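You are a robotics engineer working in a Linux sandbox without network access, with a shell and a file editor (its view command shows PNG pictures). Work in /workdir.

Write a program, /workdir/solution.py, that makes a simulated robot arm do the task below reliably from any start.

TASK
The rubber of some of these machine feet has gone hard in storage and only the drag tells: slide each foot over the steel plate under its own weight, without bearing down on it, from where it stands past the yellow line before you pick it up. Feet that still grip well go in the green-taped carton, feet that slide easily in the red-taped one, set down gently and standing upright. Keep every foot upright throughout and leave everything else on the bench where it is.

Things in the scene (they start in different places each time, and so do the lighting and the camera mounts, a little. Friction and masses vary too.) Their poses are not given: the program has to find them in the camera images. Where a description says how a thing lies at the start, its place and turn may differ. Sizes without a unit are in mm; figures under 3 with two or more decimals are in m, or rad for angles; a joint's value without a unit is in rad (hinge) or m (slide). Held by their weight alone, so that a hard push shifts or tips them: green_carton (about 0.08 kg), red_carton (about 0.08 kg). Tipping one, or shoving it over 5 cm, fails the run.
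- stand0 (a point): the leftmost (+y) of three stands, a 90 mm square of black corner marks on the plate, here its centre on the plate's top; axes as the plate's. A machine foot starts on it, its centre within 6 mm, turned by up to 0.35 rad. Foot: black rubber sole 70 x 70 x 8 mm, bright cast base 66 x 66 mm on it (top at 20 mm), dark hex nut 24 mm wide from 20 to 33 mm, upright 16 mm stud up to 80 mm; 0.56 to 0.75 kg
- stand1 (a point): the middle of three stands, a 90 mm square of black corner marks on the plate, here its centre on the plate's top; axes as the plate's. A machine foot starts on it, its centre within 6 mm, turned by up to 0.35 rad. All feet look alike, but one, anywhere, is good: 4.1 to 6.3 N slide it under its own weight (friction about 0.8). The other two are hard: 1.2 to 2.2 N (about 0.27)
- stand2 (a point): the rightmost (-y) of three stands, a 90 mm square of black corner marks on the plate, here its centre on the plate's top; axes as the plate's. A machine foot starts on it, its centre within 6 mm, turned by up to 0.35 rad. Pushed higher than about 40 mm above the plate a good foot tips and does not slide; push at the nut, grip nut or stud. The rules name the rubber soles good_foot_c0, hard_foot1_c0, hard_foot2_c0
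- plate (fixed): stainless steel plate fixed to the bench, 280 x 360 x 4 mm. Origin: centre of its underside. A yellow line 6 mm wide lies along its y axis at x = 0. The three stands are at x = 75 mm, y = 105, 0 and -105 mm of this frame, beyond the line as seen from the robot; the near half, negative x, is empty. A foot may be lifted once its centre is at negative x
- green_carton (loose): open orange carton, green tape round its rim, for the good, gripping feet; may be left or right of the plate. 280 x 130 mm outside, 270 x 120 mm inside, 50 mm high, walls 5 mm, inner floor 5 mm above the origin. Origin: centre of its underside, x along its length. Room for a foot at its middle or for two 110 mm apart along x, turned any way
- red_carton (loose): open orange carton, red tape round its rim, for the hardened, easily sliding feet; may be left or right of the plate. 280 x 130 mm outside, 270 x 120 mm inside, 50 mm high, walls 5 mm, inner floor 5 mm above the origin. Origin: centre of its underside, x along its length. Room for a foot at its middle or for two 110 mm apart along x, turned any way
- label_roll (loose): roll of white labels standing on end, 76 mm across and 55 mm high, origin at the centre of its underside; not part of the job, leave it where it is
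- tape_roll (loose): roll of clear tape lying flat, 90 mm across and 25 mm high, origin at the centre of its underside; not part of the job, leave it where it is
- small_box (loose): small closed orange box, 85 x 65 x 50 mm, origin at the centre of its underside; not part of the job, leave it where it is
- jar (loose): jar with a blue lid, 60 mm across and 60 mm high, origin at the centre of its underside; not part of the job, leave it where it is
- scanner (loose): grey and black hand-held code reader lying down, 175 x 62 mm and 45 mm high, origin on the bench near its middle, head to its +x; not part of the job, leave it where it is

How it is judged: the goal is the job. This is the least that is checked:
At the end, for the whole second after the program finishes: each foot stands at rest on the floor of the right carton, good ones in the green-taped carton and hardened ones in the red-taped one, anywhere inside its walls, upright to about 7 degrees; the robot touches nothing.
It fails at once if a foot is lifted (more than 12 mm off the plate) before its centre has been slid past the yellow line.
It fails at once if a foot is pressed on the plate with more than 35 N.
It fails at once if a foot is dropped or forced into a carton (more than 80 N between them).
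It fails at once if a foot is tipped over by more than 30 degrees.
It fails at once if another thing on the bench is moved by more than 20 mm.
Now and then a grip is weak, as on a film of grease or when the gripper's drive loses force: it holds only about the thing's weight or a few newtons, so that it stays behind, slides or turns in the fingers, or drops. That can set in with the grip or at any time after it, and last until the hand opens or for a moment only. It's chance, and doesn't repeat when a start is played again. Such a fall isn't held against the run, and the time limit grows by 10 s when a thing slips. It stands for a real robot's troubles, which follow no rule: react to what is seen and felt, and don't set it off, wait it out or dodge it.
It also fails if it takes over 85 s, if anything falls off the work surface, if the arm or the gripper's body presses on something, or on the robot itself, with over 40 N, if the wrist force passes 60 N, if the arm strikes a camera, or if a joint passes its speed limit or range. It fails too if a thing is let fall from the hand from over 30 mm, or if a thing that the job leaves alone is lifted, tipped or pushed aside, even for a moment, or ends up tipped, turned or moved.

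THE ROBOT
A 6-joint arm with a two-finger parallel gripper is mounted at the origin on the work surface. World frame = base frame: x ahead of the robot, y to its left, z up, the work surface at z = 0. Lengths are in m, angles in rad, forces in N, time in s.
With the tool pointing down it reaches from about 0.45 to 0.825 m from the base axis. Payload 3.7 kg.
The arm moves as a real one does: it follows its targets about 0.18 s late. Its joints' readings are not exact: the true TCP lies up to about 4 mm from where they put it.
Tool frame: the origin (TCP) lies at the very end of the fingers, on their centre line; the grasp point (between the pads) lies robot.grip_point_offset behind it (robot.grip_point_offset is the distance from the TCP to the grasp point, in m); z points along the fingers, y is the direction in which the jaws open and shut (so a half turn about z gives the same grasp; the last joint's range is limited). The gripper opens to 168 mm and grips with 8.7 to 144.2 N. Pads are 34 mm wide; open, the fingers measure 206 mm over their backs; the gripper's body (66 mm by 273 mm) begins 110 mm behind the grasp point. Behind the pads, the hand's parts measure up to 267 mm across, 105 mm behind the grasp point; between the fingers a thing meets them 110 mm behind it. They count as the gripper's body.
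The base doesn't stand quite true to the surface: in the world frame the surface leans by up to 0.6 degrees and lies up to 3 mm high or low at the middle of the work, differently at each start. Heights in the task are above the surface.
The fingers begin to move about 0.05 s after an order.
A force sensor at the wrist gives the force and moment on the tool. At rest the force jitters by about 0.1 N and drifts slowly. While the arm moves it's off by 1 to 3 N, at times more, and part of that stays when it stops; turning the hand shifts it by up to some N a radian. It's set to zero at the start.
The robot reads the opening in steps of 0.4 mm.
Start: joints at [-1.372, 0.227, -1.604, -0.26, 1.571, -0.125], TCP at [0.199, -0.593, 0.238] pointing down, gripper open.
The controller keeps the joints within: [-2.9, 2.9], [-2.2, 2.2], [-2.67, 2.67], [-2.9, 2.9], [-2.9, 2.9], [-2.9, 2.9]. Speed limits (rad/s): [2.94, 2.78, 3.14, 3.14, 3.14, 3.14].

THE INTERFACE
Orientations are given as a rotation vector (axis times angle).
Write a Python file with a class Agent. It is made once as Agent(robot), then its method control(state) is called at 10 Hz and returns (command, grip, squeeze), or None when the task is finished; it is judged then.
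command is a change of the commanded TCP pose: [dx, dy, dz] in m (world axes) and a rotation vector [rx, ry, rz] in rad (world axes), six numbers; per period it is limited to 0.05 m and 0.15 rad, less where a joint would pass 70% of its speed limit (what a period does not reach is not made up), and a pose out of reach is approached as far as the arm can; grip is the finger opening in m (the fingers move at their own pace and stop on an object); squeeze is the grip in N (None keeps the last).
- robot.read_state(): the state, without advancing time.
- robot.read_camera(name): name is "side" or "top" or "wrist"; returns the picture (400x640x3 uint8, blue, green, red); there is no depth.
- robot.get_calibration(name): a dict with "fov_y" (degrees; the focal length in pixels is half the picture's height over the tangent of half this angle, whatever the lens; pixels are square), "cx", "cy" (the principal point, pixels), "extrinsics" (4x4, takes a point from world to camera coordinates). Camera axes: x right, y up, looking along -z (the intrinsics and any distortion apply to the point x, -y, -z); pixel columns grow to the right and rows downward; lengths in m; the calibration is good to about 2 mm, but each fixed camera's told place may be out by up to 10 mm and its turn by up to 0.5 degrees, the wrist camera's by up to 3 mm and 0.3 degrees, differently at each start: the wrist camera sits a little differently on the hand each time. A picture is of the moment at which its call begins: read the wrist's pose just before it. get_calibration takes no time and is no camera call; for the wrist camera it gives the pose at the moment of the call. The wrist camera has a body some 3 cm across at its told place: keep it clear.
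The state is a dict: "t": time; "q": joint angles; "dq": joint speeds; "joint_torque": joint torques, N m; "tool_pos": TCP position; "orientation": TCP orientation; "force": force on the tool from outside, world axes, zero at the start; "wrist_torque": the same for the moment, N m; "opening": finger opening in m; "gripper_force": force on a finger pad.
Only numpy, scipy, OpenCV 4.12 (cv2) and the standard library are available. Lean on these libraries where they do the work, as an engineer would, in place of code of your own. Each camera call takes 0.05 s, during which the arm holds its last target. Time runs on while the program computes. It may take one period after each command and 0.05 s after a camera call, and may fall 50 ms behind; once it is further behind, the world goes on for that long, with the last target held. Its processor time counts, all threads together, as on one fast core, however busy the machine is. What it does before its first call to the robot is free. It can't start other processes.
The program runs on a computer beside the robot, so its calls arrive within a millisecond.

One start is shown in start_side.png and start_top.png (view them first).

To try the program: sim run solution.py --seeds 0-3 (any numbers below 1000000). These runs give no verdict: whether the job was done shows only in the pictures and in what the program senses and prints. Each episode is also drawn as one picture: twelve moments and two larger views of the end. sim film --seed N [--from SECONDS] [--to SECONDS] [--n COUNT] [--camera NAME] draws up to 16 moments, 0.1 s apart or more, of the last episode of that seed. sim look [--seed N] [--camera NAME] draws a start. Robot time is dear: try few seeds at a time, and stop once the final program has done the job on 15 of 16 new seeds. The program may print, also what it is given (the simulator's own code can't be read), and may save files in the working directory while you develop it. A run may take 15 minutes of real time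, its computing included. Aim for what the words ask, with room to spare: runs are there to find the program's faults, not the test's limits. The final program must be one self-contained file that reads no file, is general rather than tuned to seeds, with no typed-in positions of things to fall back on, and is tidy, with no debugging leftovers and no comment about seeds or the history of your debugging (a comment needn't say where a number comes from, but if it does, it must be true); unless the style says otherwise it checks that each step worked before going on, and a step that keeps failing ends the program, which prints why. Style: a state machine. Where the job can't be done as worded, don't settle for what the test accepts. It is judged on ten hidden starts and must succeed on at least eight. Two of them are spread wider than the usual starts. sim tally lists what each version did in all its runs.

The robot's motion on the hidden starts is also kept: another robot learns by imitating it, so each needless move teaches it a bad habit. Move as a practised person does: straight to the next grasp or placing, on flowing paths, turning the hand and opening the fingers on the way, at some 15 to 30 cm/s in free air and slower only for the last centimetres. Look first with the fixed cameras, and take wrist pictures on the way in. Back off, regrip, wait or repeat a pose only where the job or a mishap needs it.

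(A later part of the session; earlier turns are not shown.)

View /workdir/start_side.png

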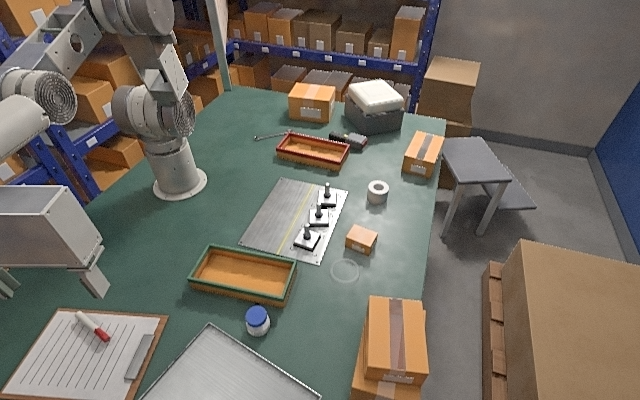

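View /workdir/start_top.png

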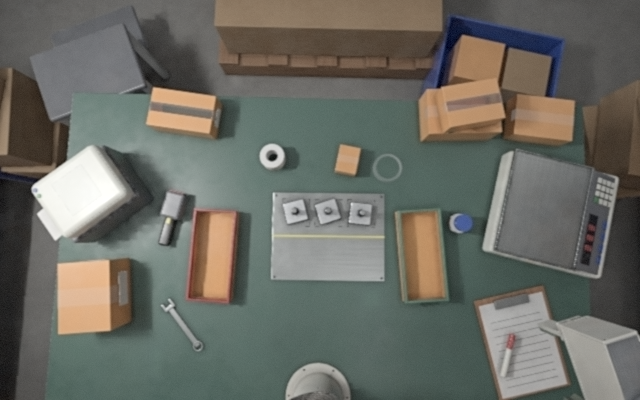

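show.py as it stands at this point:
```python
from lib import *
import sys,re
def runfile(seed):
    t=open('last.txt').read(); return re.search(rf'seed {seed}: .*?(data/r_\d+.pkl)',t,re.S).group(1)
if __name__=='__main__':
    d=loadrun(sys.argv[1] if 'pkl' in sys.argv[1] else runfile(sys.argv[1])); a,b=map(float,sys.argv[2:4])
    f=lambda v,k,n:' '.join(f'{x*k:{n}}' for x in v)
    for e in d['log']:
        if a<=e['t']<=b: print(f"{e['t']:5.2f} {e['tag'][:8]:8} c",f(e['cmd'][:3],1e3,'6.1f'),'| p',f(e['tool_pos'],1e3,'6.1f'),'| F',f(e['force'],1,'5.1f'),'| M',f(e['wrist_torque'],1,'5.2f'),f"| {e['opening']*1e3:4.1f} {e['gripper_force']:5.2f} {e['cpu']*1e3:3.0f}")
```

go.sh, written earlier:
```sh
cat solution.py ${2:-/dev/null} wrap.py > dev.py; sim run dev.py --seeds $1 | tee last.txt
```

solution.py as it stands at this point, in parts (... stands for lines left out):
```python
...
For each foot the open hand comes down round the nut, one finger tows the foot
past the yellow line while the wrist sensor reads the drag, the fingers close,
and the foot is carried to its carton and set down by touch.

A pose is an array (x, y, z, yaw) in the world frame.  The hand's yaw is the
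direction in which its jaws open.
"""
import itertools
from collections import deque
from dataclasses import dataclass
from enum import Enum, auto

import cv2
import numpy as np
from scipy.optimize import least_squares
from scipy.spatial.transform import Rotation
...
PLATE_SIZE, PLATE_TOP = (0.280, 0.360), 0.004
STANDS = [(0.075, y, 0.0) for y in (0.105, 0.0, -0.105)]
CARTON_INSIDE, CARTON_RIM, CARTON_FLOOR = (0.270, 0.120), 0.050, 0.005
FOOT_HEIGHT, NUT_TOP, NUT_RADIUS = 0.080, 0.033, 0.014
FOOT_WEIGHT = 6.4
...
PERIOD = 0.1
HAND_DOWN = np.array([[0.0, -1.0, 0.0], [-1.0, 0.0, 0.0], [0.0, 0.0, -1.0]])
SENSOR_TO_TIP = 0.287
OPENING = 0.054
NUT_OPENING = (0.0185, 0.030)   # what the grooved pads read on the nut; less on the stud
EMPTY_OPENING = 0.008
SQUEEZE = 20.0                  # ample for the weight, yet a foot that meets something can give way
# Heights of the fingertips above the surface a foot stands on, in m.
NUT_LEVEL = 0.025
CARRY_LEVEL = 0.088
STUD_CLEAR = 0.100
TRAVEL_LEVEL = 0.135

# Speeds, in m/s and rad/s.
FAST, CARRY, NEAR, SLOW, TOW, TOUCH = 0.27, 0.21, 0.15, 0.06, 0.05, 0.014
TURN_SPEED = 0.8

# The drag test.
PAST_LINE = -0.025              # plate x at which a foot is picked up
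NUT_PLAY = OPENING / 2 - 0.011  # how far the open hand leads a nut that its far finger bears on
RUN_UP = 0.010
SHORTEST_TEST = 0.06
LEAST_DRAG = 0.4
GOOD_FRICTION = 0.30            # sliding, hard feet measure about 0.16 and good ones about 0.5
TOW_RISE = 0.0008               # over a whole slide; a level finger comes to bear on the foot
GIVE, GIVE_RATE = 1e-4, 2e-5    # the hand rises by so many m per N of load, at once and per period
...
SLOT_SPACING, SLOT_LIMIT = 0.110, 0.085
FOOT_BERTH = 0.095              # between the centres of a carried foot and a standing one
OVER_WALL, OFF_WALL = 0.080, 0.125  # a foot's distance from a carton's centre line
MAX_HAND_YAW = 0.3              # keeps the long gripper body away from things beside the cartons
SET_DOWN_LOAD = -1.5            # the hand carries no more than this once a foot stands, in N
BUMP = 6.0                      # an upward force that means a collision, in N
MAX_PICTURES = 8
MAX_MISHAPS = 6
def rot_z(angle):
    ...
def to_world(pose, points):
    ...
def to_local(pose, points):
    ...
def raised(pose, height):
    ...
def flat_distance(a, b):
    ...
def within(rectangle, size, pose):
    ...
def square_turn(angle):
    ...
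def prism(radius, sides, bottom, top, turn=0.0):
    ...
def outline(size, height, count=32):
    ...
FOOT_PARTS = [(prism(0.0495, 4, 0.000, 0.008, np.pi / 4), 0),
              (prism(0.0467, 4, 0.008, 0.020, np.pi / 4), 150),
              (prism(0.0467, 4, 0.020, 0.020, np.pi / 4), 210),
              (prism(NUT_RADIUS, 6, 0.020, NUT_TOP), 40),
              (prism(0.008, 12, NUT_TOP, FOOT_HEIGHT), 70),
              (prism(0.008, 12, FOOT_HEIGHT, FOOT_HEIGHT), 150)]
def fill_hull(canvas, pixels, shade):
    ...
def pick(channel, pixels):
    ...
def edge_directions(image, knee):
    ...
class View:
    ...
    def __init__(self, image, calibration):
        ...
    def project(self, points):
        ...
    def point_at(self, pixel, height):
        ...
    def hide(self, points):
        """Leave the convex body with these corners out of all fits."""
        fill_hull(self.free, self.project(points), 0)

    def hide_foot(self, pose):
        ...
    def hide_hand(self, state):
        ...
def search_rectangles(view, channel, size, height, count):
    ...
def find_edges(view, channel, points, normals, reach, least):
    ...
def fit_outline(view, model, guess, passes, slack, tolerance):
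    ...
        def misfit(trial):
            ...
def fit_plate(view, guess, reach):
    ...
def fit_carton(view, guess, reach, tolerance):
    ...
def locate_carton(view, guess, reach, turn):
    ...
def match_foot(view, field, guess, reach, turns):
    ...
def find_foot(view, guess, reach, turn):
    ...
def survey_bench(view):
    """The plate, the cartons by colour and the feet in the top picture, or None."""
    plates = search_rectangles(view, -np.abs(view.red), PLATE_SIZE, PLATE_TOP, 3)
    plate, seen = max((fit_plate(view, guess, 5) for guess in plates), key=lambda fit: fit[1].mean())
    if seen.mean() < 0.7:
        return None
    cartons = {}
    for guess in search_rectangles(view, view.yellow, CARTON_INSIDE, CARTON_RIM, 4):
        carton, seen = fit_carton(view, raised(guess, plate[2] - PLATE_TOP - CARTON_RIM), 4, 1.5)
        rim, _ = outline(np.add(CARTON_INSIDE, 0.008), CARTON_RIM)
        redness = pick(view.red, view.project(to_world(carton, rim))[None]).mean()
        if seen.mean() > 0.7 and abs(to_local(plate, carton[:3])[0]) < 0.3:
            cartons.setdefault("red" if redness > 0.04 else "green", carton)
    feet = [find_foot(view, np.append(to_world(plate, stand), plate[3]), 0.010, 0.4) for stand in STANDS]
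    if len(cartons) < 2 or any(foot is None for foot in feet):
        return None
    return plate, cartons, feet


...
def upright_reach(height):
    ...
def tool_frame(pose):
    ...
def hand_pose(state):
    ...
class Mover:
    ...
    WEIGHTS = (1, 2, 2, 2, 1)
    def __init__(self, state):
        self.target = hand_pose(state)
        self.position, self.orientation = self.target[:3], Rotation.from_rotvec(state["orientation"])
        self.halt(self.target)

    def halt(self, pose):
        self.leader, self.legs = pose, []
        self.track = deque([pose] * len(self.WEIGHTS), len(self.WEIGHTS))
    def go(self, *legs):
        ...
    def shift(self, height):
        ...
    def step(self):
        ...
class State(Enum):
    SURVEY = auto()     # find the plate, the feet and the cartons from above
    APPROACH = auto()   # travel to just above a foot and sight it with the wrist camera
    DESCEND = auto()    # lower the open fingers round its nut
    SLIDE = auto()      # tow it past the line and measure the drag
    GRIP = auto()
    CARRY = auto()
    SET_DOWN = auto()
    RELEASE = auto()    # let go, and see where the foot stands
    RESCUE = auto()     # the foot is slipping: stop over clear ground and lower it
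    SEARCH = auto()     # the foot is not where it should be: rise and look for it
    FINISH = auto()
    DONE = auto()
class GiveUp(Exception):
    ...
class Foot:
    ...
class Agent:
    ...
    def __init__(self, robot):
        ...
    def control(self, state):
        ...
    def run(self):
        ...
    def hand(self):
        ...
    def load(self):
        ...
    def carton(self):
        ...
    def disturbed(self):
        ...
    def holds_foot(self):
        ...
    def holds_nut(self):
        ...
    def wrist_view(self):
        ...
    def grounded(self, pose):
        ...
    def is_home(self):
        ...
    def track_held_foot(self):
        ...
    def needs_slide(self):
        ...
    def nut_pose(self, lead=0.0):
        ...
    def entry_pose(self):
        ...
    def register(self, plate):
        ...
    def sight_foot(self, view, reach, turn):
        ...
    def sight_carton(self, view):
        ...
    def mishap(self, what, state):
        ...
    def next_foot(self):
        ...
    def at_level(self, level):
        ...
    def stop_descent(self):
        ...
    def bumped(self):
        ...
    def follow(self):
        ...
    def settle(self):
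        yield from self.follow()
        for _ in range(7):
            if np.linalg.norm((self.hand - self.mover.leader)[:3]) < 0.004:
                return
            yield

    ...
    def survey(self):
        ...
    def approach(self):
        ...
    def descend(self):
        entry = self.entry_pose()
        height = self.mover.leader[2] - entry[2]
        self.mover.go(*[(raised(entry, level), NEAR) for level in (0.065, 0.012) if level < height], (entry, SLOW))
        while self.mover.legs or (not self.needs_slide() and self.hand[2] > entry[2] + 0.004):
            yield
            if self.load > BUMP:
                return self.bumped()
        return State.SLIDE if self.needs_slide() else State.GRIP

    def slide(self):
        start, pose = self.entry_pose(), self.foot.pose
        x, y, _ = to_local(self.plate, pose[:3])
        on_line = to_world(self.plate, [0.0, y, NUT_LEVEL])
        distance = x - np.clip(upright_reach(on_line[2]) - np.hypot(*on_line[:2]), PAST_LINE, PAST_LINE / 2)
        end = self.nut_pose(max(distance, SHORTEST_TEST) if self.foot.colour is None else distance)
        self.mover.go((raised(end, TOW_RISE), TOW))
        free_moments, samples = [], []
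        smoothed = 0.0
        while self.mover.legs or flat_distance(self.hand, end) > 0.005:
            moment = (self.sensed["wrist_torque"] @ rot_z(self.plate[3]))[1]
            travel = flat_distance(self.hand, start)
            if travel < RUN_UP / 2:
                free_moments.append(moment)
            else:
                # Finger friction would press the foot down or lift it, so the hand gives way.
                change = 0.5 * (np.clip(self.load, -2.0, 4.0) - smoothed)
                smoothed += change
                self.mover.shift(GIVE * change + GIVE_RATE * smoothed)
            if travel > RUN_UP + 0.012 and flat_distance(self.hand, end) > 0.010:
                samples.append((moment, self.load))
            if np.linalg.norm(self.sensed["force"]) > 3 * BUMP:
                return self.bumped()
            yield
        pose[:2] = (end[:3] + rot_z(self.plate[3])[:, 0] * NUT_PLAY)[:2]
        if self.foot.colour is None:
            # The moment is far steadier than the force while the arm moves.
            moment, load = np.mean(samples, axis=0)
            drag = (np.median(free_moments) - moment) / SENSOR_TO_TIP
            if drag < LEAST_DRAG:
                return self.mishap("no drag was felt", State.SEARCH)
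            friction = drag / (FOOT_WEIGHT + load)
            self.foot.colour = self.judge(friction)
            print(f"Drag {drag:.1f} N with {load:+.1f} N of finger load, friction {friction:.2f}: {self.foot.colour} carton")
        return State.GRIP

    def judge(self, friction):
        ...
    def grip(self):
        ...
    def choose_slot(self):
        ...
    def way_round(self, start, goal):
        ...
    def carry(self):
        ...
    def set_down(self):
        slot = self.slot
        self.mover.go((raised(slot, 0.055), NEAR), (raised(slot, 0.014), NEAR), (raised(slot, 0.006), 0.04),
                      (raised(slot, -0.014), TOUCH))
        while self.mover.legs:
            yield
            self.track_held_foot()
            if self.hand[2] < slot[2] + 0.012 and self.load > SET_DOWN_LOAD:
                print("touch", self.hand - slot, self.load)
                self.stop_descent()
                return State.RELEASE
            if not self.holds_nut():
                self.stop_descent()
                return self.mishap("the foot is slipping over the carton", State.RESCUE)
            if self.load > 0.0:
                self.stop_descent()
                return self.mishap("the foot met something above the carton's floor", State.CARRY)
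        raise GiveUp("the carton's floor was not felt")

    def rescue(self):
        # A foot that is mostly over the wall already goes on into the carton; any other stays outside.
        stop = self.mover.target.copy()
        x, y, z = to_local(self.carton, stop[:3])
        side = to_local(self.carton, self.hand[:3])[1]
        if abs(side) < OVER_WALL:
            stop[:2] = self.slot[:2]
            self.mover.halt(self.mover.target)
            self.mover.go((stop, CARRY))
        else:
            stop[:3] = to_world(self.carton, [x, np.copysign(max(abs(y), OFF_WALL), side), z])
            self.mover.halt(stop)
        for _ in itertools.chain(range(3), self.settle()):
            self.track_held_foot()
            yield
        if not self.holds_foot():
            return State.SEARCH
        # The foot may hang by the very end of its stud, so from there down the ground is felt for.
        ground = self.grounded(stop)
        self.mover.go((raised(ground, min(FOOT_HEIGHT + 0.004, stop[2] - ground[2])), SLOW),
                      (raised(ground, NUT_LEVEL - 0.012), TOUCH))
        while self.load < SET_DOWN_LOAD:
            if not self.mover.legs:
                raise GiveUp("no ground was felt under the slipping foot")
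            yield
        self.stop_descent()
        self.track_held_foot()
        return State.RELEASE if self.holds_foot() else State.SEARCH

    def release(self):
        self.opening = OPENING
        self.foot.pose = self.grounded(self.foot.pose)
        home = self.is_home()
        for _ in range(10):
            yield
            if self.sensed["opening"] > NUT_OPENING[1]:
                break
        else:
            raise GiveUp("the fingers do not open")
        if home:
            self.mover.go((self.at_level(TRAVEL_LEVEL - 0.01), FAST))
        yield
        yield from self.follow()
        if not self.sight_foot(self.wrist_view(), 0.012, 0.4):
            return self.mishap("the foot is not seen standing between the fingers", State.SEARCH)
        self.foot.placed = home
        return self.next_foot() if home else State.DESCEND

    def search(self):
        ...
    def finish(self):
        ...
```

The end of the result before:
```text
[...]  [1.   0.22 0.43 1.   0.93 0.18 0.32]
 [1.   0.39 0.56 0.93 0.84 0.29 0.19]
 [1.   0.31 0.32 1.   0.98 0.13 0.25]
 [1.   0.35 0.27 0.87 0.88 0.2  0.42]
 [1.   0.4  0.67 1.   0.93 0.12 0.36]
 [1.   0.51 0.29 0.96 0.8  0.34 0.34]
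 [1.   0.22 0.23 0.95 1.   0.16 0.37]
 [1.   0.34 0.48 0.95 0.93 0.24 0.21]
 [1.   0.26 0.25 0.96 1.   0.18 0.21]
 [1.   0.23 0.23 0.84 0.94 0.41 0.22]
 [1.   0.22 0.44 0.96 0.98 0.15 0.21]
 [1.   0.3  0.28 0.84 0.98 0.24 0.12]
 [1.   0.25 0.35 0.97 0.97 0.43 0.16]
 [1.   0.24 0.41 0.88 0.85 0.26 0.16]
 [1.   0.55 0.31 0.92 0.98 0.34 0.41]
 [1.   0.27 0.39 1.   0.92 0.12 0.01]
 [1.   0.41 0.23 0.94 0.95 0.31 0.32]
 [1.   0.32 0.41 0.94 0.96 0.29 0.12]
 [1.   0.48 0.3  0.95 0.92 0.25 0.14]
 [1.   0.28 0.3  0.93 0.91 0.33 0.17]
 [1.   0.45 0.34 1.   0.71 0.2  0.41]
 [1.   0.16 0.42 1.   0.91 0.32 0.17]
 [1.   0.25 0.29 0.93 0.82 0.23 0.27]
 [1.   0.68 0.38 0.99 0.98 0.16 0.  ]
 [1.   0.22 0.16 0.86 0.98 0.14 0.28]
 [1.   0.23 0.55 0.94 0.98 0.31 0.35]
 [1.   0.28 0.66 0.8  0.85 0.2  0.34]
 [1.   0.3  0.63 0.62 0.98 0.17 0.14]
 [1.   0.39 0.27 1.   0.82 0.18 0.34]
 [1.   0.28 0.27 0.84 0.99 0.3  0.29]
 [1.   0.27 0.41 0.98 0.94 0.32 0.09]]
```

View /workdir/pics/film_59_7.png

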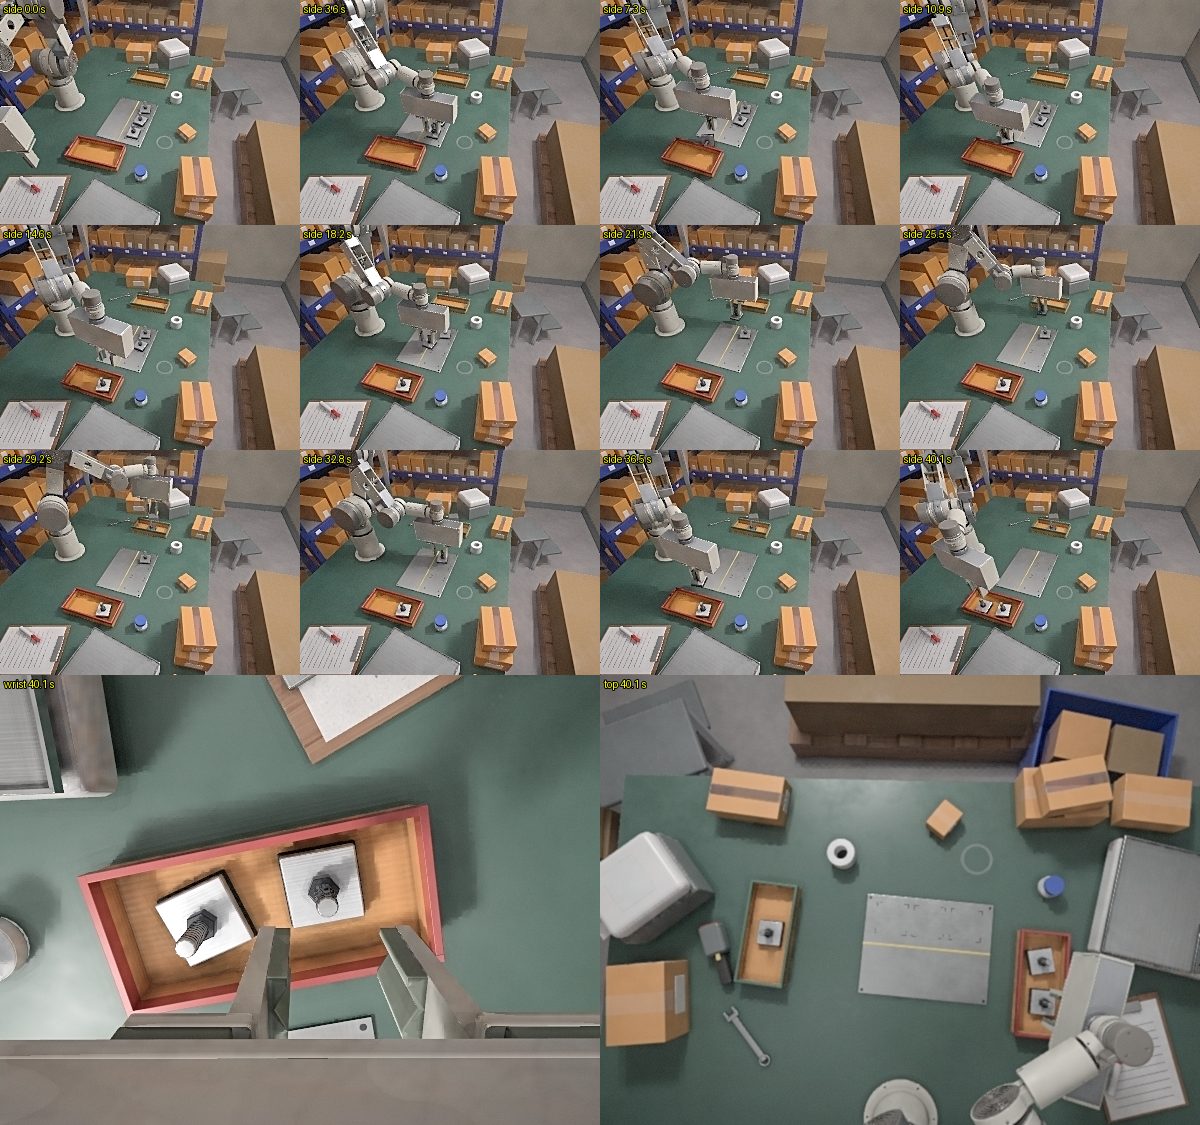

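```bash
cd /workdir; grep "foot score" last.txt | awk '{print $3}' | tr '\n' ' '; python3 - <<'E'
from show import *
import solution as S
ims=[]
for seed in (6,7):
  for n,im,c,st,tag,fp in loadrun(runfile(seed))['pics']:
    if tag=='RELEASE':
        v=S.View(im,c); v.hide_hand(st); p=S.find_foot(v,fp,0.012,0.4); im=im.copy()
        for pts,_ in S.FOOT_PARTS[:1]: cv2.polylines(im,[cv2.convexHull(v.project(S.to_world(fp,pts)).astype(np.int32))],True,(0,0,255))
        ims.append(cv2.resize(im[110:340,220:480],None,fx=1.8,fy=1.8))
ims+= [ims[0]*0]*(-len(ims)%4)
cv2.imwrite('m.png',np.vstack([np.hstack(ims[i:i+4]) for i in range(0,len(ims),4)]))
E
```

View /workdir/m.png

```text
0.68 0.69 0.69 0.81 0.71 0.77 0.78 0.78 0.65 0.66 0.75 0.72 0.62 0.64 0.69 0.63 0.72 0.8 0.69 0.75 0.68 0.74 0.72 0.82 0.7 0.56 0.62 0.62 0.67 0.73 0.8 0.75 0.71 0.71 0.72 0.72 0.73 0.0 0.0 0.76 0.76 0.76 0.74 0.72 foot score 0.66 [ 0. -0.  0. -0.]
foot score 0.72 [ 0.0001 -0.0016  0.     -0.03  ]
foot score 0.75 [-0.0002 -0.0026  0.     -0.    ]
foot score 0.73 [ 0.001 -0.002  0.    -0.   ]
foot score 0.71 [ 0.0006 -0.0016  0.     -0.    ]
foot score 0.74 [ 0.0008 -0.0001  0.      0.03  ]
foot score 0.72 [-0.0018 -0.0107  0.     -0.03  ]
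```

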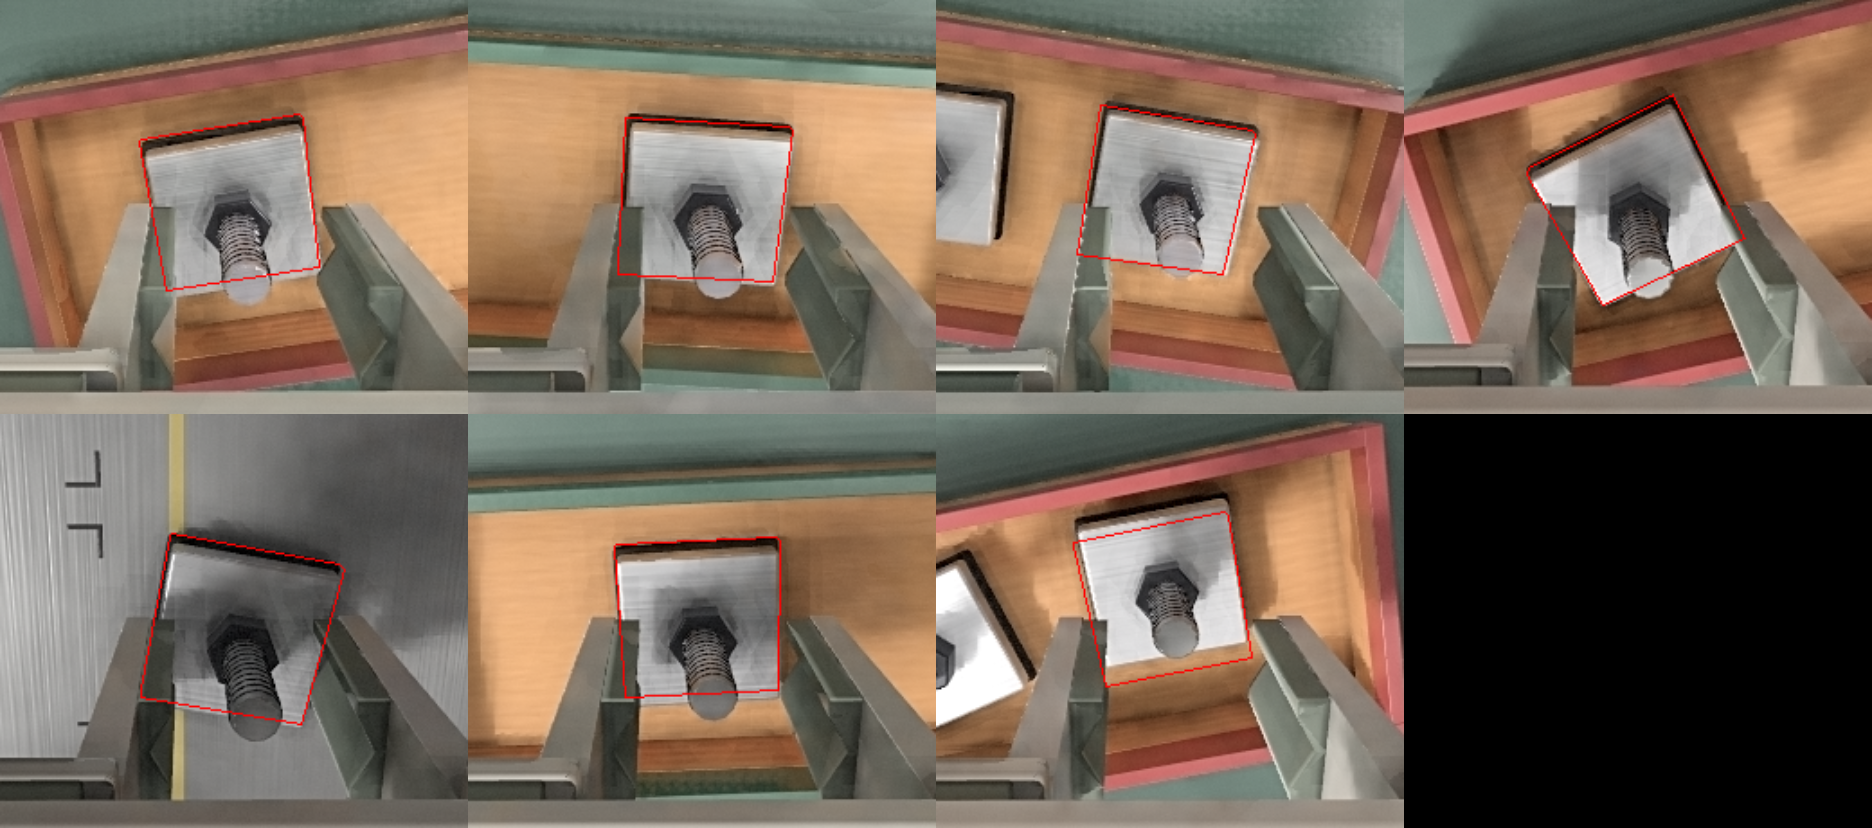

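```bash
cd /workdir; python3 - <<'E'
s=open('solution.py').read()
s=s.replace('''        """Leave the convex body with these corners out of all fits."""
        fill_hull(self.free, self.project(points), 0)''','''        """Leave the convex body with these corners out of all fits, if it is in front of the camera."""
        if np.all((self.eye - points) @ self.rotation[2] > 0.03):
            fill_hull(self.free, self.project(points), 0)''')
s=s.replace('''        self.target = hand_pose(state)
        self.position, self.orientation = self.target[:3], Rotation.from_rotvec(state["orientation"])
        self.halt(self.target)

    def halt(self, pose):
        self.leader, self.legs = pose, []
''','''        self.position, self.orientation = state["tool_pos"], Rotation.from_rotvec(state["orientation"])
        self.halt(hand_pose(state))

    @property
    def arrived(self):
        return not self.legs and np.allclose(self.target, self.leader)

    def halt(self, pose):
        """Drop the path and send the hand straight to `pose`."""
        self.target, self.leader, self.legs = pose, pose, []
''')
s=s.replace('''        while self.mover.legs or (not self.needs_slide() and self.hand[2] > entry[2] + 0.004):
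            yield
            if self.load > BUMP:
                return self.bumped()
        return State.SLIDE if self.needs_slide() else State.GRIP''','''        # A slide flows out of the descent, but fingers that closed while sinking would press the foot down.
        sliding = self.needs_slide()
        for _ in self.follow() if sliding else self.settle():
            yield
            if self.load > BUMP:
                return self.bumped()
        return State.SLIDE if sliding else State.GRIP''')
s=s.replace('''        yield from self.follow()
        for _ in range(7):
            if np.linalg.norm((self.hand - self.mover.leader)[:3]) < 0.004:
                return
            yield
''','''        """Wait for the hand to come all but to rest at the end of its path."""
        while not self.mover.arrived:
            yield
        for _ in range(5):
            before = self.sensed["tool_pos"]
            yield
            if np.linalg.norm(self.sensed["tool_pos"] - before) < 0.0025:
                return
''')
s=s.replace("for _ in itertools.chain(range(3), self.settle()):","yield\n        for _ in self.settle():").replace("import itertools\n","")
s=s.replace("if seen.mean() > 0.7 and abs(","if seen.mean() > 0.55 and abs(")
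s=s.replace("samples.append((moment, self.load))",'samples.append((moment, self.load, self.sensed["gripper_force"]))').replace("moment, load = np.mean(samples, axis=0)","moment, load, pad_force = np.mean(samples, axis=0)").replace("if drag < LEAST_DRAG:","if pad_force < 0.05 and drag < LEAST_DRAG:")
open('solution.py','w').write(s)
E
cat > inj2.py <<'E'
# hand made to lean as for a plate 5 cm nearer the base; second foot let go over the wall's far edge
_ur=upright_reach
def upright_reach(h): return _ur(h)+0.05
_done={}
def inject(s,st,out):
    n=sum(f.placed for f in s.feet)
    if s.foot is None or s.foot.colour is None: return out
    side=abs(to_local(s.carton,s.hand[:3])[1])
    if n==2 and s.state.name in('CARRY','SET_DOWN') and side<0.065 and n not in _done: _done[n]=1; print('INJECT',n,st['t'],side); return out[0],0.0255,out[2]
    return out
E
sh go.sh 0-0 inj2.py | grep -vE "^    plate|foot score"; python3 show.py 0 0 40 | grep -E "SLIDE|GRIP" | tail -30
```

```text
seed 0: ran (30.2 s, 0.25 s of it while the program computed)
  peaks (forces smoothed over 0.04 s; joint_speed as a share of its limit): {'wrist_N': 7.68, 'joint_speed': 0.28}
  printed:
    data/r_14743482386.pkl
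    Drag 4.1 N with +0.9 N of finger load, friction 0.56: green carton
    carton [ 0.0016 -0.0033  0.     -0.0133] [0.9062 0.     0.1562 0.5312]
    touch [ 0.001  -0.0005  0.0072 -0.0007] 1.406934170277289
    Drag 1.1 N with +0.6 N of finger load, friction 0.16: red carton
    carton [-0.0023  0.0022 -0.      0.0038] [1.     0.5938 1.     1.    ]
    touch [ 0.0008 -0.0011  0.0023  0.0001] 1.531121024185828
    Drag 1.1 N with +0.6 N of finger load, friction 0.15: red carton
    carton [ 0.0021 -0.0009 -0.      0.0003] [0.9375 0.6562 1.     0.9062]
    INJECT 2 25.55 0.04031657372772991
    25.6 s: the foot is slipping over the carton
    All three feet stand in their cartons.
seed 0 drawn, picture: /workdir/pics/film_60_0.png
1 run
13.85 SLIDE    c  421.9   62.2   30.8 | p  432.4   60.6   32.2 | F   1.0  -0.2  -0.4 | M -0.01 -0.25 -0.00 | 53.9  0.41   0
13.95 SLIDE    c  420.3   62.4   30.8 | p  427.9   61.1   32.7 | F   0.4  -0.3  -0.6 | M  0.00 -0.29 -0.00 | 53.9  0.42   0
14.05 GRIP     c  419.7   62.4   30.8 | p  424.0   61.6   32.9 | F   1.2   0.3   0.1 | M -0.00 -0.36  0.01 | 53.9  0.49   0
14.15 GRIP     c  419.7   62.4   30.8 | p  421.8   61.8   33.1 | F   1.9   0.4  -1.2 | M -0.01 -0.44  0.02 | 50.5  0.55  67
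14.30 GRIP     c  419.7   62.4   30.8 | p  420.1   62.0   33.0 | F   1.6  -0.1  -0.9 | M -0.00 -0.37  0.00 | 29.5  0.39   0
14.40 GRIP     c  419.7   62.4   30.8 | p  419.7   62.0   32.9 | F   1.9  -0.5  -0.9 | M  0.00 -0.40  0.00 | 22.8 19.96   1
21.05 SLIDE    c  489.1  -42.0   33.6 | p  490.2  -43.5   58.7 | F  -0.1  -0.3  -0.5 | M  0.00  0.01 -0.00 | 53.9  0.00   0
21.15 SLIDE    c  487.3  -41.8   30.7 | p  489.6  -43.3   47.2 | F   1.4   0.0  -0.3 | M -0.01 -0.03 -0.00 | 53.9  0.00   1
21.25 SLIDE    c  484.2  -41.5   29.6 | p  488.8  -43.1   38.7 | F   1.9  -0.3  -0.6 | M  0.00 -0.04  0.01 | 53.9  0.00   0
21.35 SLIDE    c  479.8  -41.0   29.4 | p  487.5  -42.8   33.8 | F   1.1  -0.6  -0.2 | M -0.03 -0.05 -0.01 | 53.9  0.00   0
21.45 SLIDE    c  474.8  -40.4   29.5 | p  485.6  -42.4   31.9 | F   1.1  -0.1  -0.1 | M  0.01 -0.05 -0.00 | 53.9  0.00   0
21.55 SLIDE    c  469.9  -39.9   29.5 | p  482.3  -41.5   30.9 | F   0.5   0.4  -0.3 | M  0.01 -0.04  0.01 | 53.9  0.00   0
21.65 SLIDE    c  464.9  -39.3   29.5 | p  478.1  -40.8   30.8 | F   1.5   0.6  -1.1 | M  0.00 -0.19  0.01 | 53.9  0.36   0
21.75 SLIDE    c  459.9  -38.8   29.5 | p  473.4  -40.4   30.9 | F   1.9   1.0  -0.8 | M  0.01 -0.21  0.00 | 53.9  0.37   0
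21.85 SLIDE    c  455.0  -38.2   29.6 | p  468.5  -40.0   30.9 | F   2.6  -0.4   0.4 | M -0.01 -0.22  0.01 | 53.9  0.40   0
21.95 SLIDE    c  450.0  -37.7   29.7 | p  463.6  -39.6   30.9 | F   1.9   0.1   0.4 | M -0.03 -0.28  0.00 | 53.9  0.47   0
22.05 SLIDE    c  445.0  -37.1   29.9 | p  458.6  -39.1   30.9 | F   1.6  -0.4   1.2 | M -0.04 -0.31  0.00 | 53.9  0.51   0
22.15 SLIDE    c  440.1  -36.6   29.9 | p  453.6  -38.6   30.9 | F   2.0  -0.2   0.6 | M -0.04 -0.33  0.01 | 53.9  0.52   0
22.25 SLIDE    c  435.1  -36.0   30.0 | p  448.5  -38.0   30.8 | F   1.1  -0.5   1.2 | M -0.03 -0.30  0.01 | 53.9  0.52   0
22.35 SLIDE    c  430.1  -35.5   30.0 | p  443.4  -37.5   30.9 | F   1.3   0.5   0.3 | M -0.03 -0.26  0.01 | 53.9  0.46   0
22.45 SLIDE    c  425.1  -34.9   30.1 | p  438.3  -36.9   31.0 | F   1.7   0.1   0.5 | M -0.04 -0.31  0.01 | 53.9  0.47   0
22.55 SLIDE    c  420.2  -34.3   30.0 | p  433.5  -36.4   31.6 | F   1.6  -0.7  -1.6 | M -0.04 -0.32  0.01 | 53.9  0.42   1
22.65 SLIDE    c  415.6  -33.8   30.2 | p  428.1  -35.7   31.9 | F   1.0  -0.5   0.9 | M -0.05 -0.40  0.00 | 53.9  0.49   0
22.75 SLIDE    c  411.9  -33.4   30.2 | p  423.0  -35.2   32.2 | F   1.7   0.1   1.0 | M -0.03 -0.44  0.01 | 53.9  0.48   0
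22.85 SLIDE    c  409.5  -33.2   30.2 | p  418.3  -34.8   32.7 | F   2.0   0.1  -0.5 | M -0.03 -0.41  0.01 | 53.9  0.41   0
22.95 SLIDE    c  408.4  -33.0   30.2 | p  414.4  -34.4   33.2 | F   0.8   0.1  -0.8 | M -0.02 -0.40  0.01 | 53.9  0.34   0
23.05 GRIP     c  408.1  -33.0   30.2 | p  411.6  -34.2   33.6 | F   0.7  -0.9  -0.2 | M -0.05 -0.43 -0.00 | 53.9  0.35   1
23.15 GRIP     c  408.1  -33.0   30.2 | p  409.7  -33.9   33.8 | F   1.9  -0.1  -1.4 | M -0.05 -0.53  0.00 | 50.5  0.46  67
23.30 GRIP     c  408.1  -33.0   30.2 | p  408.4  -33.6   33.6 | F   1.4   0.0  -0.9 | M -0.02 -0.49  0.00 | 29.5  0.35   0
23.40 GRIP     c  408.1  -33.0   30.2 | p  408.1  -33.5   33.5 | F   1.4  -0.3  -1.1 | M -0.08 -0.44  0.02 | 22.1 19.89   0
```

```bash
cd /workdir; sed -i '/print("foot score"/d; /print("carton"/d; /print("plate"/d; /print("touch"/d' solution.py; sed -i 's/(raised(slot, 0.014), NEAR), (raised(slot, 0.006), 0.04)/(raised(slot, 0.016), NEAR), (raised(slot, 0.008), 0.04)/; s/0.05, 0.014$/0.05, 0.015/' solution.py; cat solution.py | sed -n '1,62p;325,600p'
```

```text
"""Sort three machine feet by their drag on a steel plate.

For each foot the open hand comes down round the nut, one finger tows the foot
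past the yellow line while the wrist sensor reads the drag, the fingers close,
and the foot is carried to its carton and set down by touch.

A pose is an array (x, y, z, yaw) in the world frame.  The hand's yaw is the
direction in which its jaws open.
"""
from collections import deque
from dataclasses import dataclass
from enum import Enum, auto

import cv2
import numpy as np
from scipy.optimize import least_squares
from scipy.spatial.transform import Rotation

# The things on the bench, in m and N.
PLATE_SIZE, PLATE_TOP = (0.280, 0.360), 0.004
STANDS = [(0.075, y, 0.0) for y in (0.105, 0.0, -0.105)]
CARTON_INSIDE, CARTON_RIM, CARTON_FLOOR = (0.270, 0.120), 0.050, 0.005
FOOT_HEIGHT, NUT_TOP, NUT_RADIUS = 0.080, 0.033, 0.014
FOOT_WEIGHT = 6.4

# The arm and the hand, in s, m and N.
PERIOD = 0.1
HAND_DOWN = np.array([[0.0, -1.0, 0.0], [-1.0, 0.0, 0.0], [0.0, 0.0, -1.0]])
SENSOR_TO_TIP = 0.287
OPENING = 0.054
NUT_OPENING = (0.0185, 0.030)   # what the grooved pads read on the nut; less on the stud
EMPTY_OPENING = 0.008
SQUEEZE = 20.0                  # ample for the weight, yet a foot that meets something can give way

# Heights of the fingertips above the surface a foot stands on, in m.
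NUT_LEVEL = 0.025
CARRY_LEVEL = 0.088
STUD_CLEAR = 0.100
TRAVEL_LEVEL = 0.135

# Speeds, in m/s and rad/s.
FAST, CARRY, NEAR, SLOW, TOW, TOUCH = 0.27, 0.21, 0.15, 0.06, 0.05, 0.015
TURN_SPEED = 0.8

# The drag test.
PAST_LINE = -0.025              # plate x at which a foot is picked up
NUT_PLAY = OPENING / 2 - 0.011  # how far the open hand leads a nut that its far finger bears on
RUN_UP = 0.010
SHORTEST_TEST = 0.06
LEAST_DRAG = 0.4
GOOD_FRICTION = 0.30            # sliding, hard feet measure about 0.16 and good ones about 0.5
TOW_RISE = 0.0008               # over a whole slide; a level finger comes to bear on the foot
GIVE, GIVE_RATE = 1e-4, 2e-5    # the hand rises by so many m per N of load, at once and per period

# Carrying and setting down.
SLOT_SPACING, SLOT_LIMIT = 0.110, 0.085
FOOT_BERTH = 0.095              # between the centres of a carried foot and a standing one
OVER_WALL, OFF_WALL = 0.080, 0.125  # a foot's distance from a carton's centre line
MAX_HAND_YAW = 0.3              # keeps the long gripper body away from things beside the cartons
SET_DOWN_LOAD = -1.5            # the hand carries no more than this once a foot stands, in N
BUMP = 6.0                      # an upward force that means a collision, in N

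        if seen.mean() > 0.55 and abs(to_local(plate, carton[:3])[0]) < 0.3:
            cartons.setdefault("red" if redness > 0.04 else "green", carton)
    feet = [find_foot(view, np.append(to_world(plate, stand), plate[3]), 0.010, 0.4) for stand in STANDS]
    if len(cartons) < 2 or any(foot is None for foot in feet):
        return None
    return plate, cartons, feet


# ------------------------------------------------------------------ motion

def upright_reach(height):
    """How close to the base axis the elbow's range lets the upright hand come."""
    return 0.402 - 0.3 * height


def tool_frame(pose):
    """The TCP's position and orientation: fingers down, or leaning in when too near the base."""
    radius = np.hypot(pose[0], pose[1])
    lean = max(upright_reach(pose[2]) - radius, 0.0) / 0.33
    axis = np.array([-pose[1], pose[0], 0.0]) / radius
    orientation = Rotation.from_rotvec(lean * axis) * Rotation.from_matrix(rot_z(pose[3]) @ HAND_DOWN)
    return raised(pose, lean * OPENING / 2)[:3], orientation


def hand_pose(state):
    jaws = -Rotation.from_rotvec(state["orientation"]).as_matrix()[:, 1]
    return np.append(state["tool_pos"], np.arctan2(jaws[1], jaws[0]))


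class Mover:
    """A leader runs along straight legs, and the hand is sent to a running mean of its track.

    The mean rounds the corners and ramps the speed, and legs can be replaced at any time.
    """

    WEIGHTS = (1, 2, 2, 2, 1)

    def __init__(self, state):
        self.position, self.orientation = state["tool_pos"], Rotation.from_rotvec(state["orientation"])
        self.halt(hand_pose(state))

    @property
    def arrived(self):
        return not self.legs and np.allclose(self.target, self.leader)

    def halt(self, pose):
        """Drop the path and send the hand straight to `pose`."""
        self.target, self.leader, self.legs = pose, pose, []
        self.track = deque([pose] * len(self.WEIGHTS), len(self.WEIGHTS))

    def go(self, *legs):
        """Follow these (pose, speed) legs from where the leader is now."""
        self.legs = list(legs)

    def shift(self, height):
        """Raise the whole path at once, without the running mean's delay."""
        self.leader = raised(self.leader, height)
        self.legs = [(raised(pose, height), speed) for pose, speed in self.legs]
        self.track.extend([raised(pose, height) for pose in self.track])

    def step(self):
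        time = PERIOD
        while self.legs and time > 0:
            goal, speed = self.legs[0]
            gap = goal - self.leader
            needed = max(np.linalg.norm(gap[:3]) / speed, abs(gap[3]) / TURN_SPEED)
            self.leader = self.leader + gap * time / needed if needed > time else self.legs.pop(0)[0]
            time -= needed
        self.track.append(self.leader)
        self.target = np.average(self.track, axis=0, weights=self.WEIGHTS)
        position, orientation = tool_frame(self.target)
        command = np.append(position - self.position, (orientation * self.orientation.inv()).as_rotvec())
        self.position, self.orientation = position, orientation
        return command


# ----------------------------------------------------------- state machine

class State(Enum):
    SURVEY = auto()     # find the plate, the feet and the cartons from above
    APPROACH = auto()   # travel to just above a foot and sight it with the wrist camera
    DESCEND = auto()    # lower the open fingers round its nut
    SLIDE = auto()      # tow it past the line and measure the drag
    GRIP = auto()
    CARRY = auto()
    SET_DOWN = auto()
    RELEASE = auto()    # let go, and see where the foot stands
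    RESCUE = auto()     # the foot is slipping: stop over clear ground and lower it
    SEARCH = auto()     # the foot is not where it should be: rise and look for it
    FINISH = auto()
    DONE = auto()


class GiveUp(Exception):
    """A step keeps failing, and the job cannot go on."""


@dataclass(eq=False)
class Foot:
    pose: np.ndarray        # of the centre of its sole
    colour: str = None      # of its carton, once its drag is known
    placed: bool = False
    mishaps: int = 0


class Agent:
    """Each state is a generator that yields once a period and returns the next state."""

    def __init__(self, robot):
        self.robot = robot
        self.sensed = robot.read_state()
        self.mover = Mover(self.sensed)
        self.opening = self.sensed["opening"]
        self.plate, self.cartons, self.feet = None, {}, []
        self.registered = False     # whether the survey has been corrected by the wrist camera
        self.foot = None            # the foot being worked on
        self.slot = None            # the hand's pose when that foot stands in its carton
        self.held_turn = 0.0        # that foot's yaw in the hand
        self.no_load = 0.0          # the vertical force reading of the empty hand
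        self.state = State.SURVEY
        self.machine = self.run()

    def control(self, state):
        self.sensed = state
        next(self.machine, None)
        if self.state is State.DONE:
            return None
        return self.mover.step(), self.opening, SQUEEZE

    def run(self):
        try:
            while self.state is not State.DONE:
                self.state = yield from getattr(self, self.state.name.lower())()
        except GiveUp as reason:
            print(f"Stopped in {self.state.name}: {reason}")
            self.state = State.DONE

    # What is sensed and known.

    @property
    def hand(self):
        return hand_pose(self.sensed)

    @property
    def load(self):
        """The upward force on the hand."""
        return self.sensed["force"][2] - self.no_load

    @property
    def carton(self):
        return self.cartons[self.foot.colour]

    @property
    def disturbed(self):
        """Whether a mishap may have moved a carton."""
        return any(foot.mishaps for foot in self.feet)

    def holds_foot(self):
        return self.sensed["opening"] > EMPTY_OPENING and self.sensed["gripper_force"] > 0.5

    def holds_nut(self):
        low, high = NUT_OPENING
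        return low < self.sensed["opening"] < high and self.sensed["gripper_force"] > 0.9 * SQUEEZE

    def wrist_view(self):
        state, calibration = self.robot.read_state(), self.robot.get_calibration("wrist")
        view = View(self.robot.read_camera("wrist"), calibration)
        view.hide_hand(state)
        return view

    def grounded(self, pose):
        """`pose` at the height of the plate, carton floor or bench under it."""
        height = self.plate[2] - (0.0 if within(self.plate, PLATE_SIZE, pose) else PLATE_TOP)
        for carton in self.cartons.values():
            if within(carton, CARTON_INSIDE, pose):
                height = carton[2] + CARTON_FLOOR
        return raised(pose, height - pose[2])

    def is_home(self):
        return self.foot.colour is not None and within(self.carton, CARTON_INSIDE, self.foot.pose)

    def track_held_foot(self):
        if self.holds_foot():
            self.foot.pose = self.hand + [0.0, 0.0, -NUT_LEVEL, self.held_turn]

    def needs_slide(self):
        pose = self.foot.pose
        short = within(self.plate, PLATE_SIZE, pose) and to_local(self.plate, pose[:3])[0] > PAST_LINE / 3
        return self.foot.colour is None or short

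    def nut_pose(self, lead=0.0):
        """The hand round the foot's nut, jaws along the plate's x axis, `lead` towards the line."""
        return np.append(self.foot.pose[:3] + rot_z(self.plate[3]) @ [-lead, 0.0, NUT_LEVEL], self.plate[3])

    def entry_pose(self):
        return self.nut_pose(NUT_PLAY - RUN_UP if self.needs_slide() else 0.0)

    def register(self, plate):
        """Take over the plate's pose from the wrist camera, and move what was seen with it."""
        things = [foot.pose for foot in self.feet if not foot.placed]
        if not self.registered:
            things += self.cartons.values()
        for pose in things:
            pose[:] = np.append(to_world(plate, to_local(self.plate, pose[:3])), pose[3] + plate[3] - self.plate[3])
        self.plate, self.registered = plate, True

    def sight_foot(self, view, reach, turn):
        """Update the foot's pose from a wrist picture, and say whether it was seen upright."""
        for other in self.feet:
            if other is not self.foot:
                view.hide_foot(other.pose)
        pose = find_foot(view, self.foot.pose, reach, turn)
        if pose is not None:
            self.foot.pose = pose
        return pose is not None

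    def sight_carton(self, view):
        """Update the pose of the foot's carton from a wrist picture, and say whether it was seen."""
        for foot in self.feet:
            view.hide_foot(foot.pose)
        pose = locate_carton(view, self.carton, *((0.07, 0.3) if self.disturbed else (0.01, 0.0)))
        if pose is not None:
            self.carton[:] = pose
        return pose is not None

    def mishap(self, what, state):
        print(f"{self.sensed['t']:.1f} s: {what}")
        self.foot.mishaps += 1
        if self.foot.mishaps > MAX_MISHAPS:
            raise GiveUp(f"too many mishaps with one foot, the last: {what}")
        return state

    def next_foot(self):
        waiting = [foot for foot in self.feet if not foot.placed]
        if not waiting:
            return State.FINISH
        self.foot = min(waiting, key=lambda foot: flat_distance(foot.pose, self.hand))
        return State.APPROACH

    def at_level(self, level):
        """The leader's pose, raised if need be to `level` above the ground."""
        leader = self.mover.leader
        return raised(leader, max(self.grounded(leader)[2] + level - leader[2], 0.0))

    def stop_descent(self):
        self.mover.halt(raised(self.mover.target, self.hand[2] - self.mover.position[2]))

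    def bumped(self):
        self.mover.halt(raised(self.hand, 0.005))
        return self.mishap("a finger bumped into something", State.SEARCH)

    def follow(self):
        """Wait for the leader to reach the end of its legs; the hand is then still on its way."""
        while self.mover.legs:
            yield

    def settle(self):
        """Wait for the hand to come all but to rest at the end of its path."""
        while not self.mover.arrived:
            yield
        for _ in range(5):
            before = self.sensed["tool_pos"]
            yield
            if np.linalg.norm(self.sensed["tool_pos"] - before) < 0.0025:
                return

    # The states.

    def survey(self):
        for _ in range(MAX_PICTURES):
            scene = survey_bench(View(self.robot.read_camera("top"), self.robot.get_calibration("top")))
            if scene is not None:
                self.plate, self.cartons, poses = scene
                self.feet = [Foot(pose) for pose in poses]
                return self.next_foot()
            yield
```

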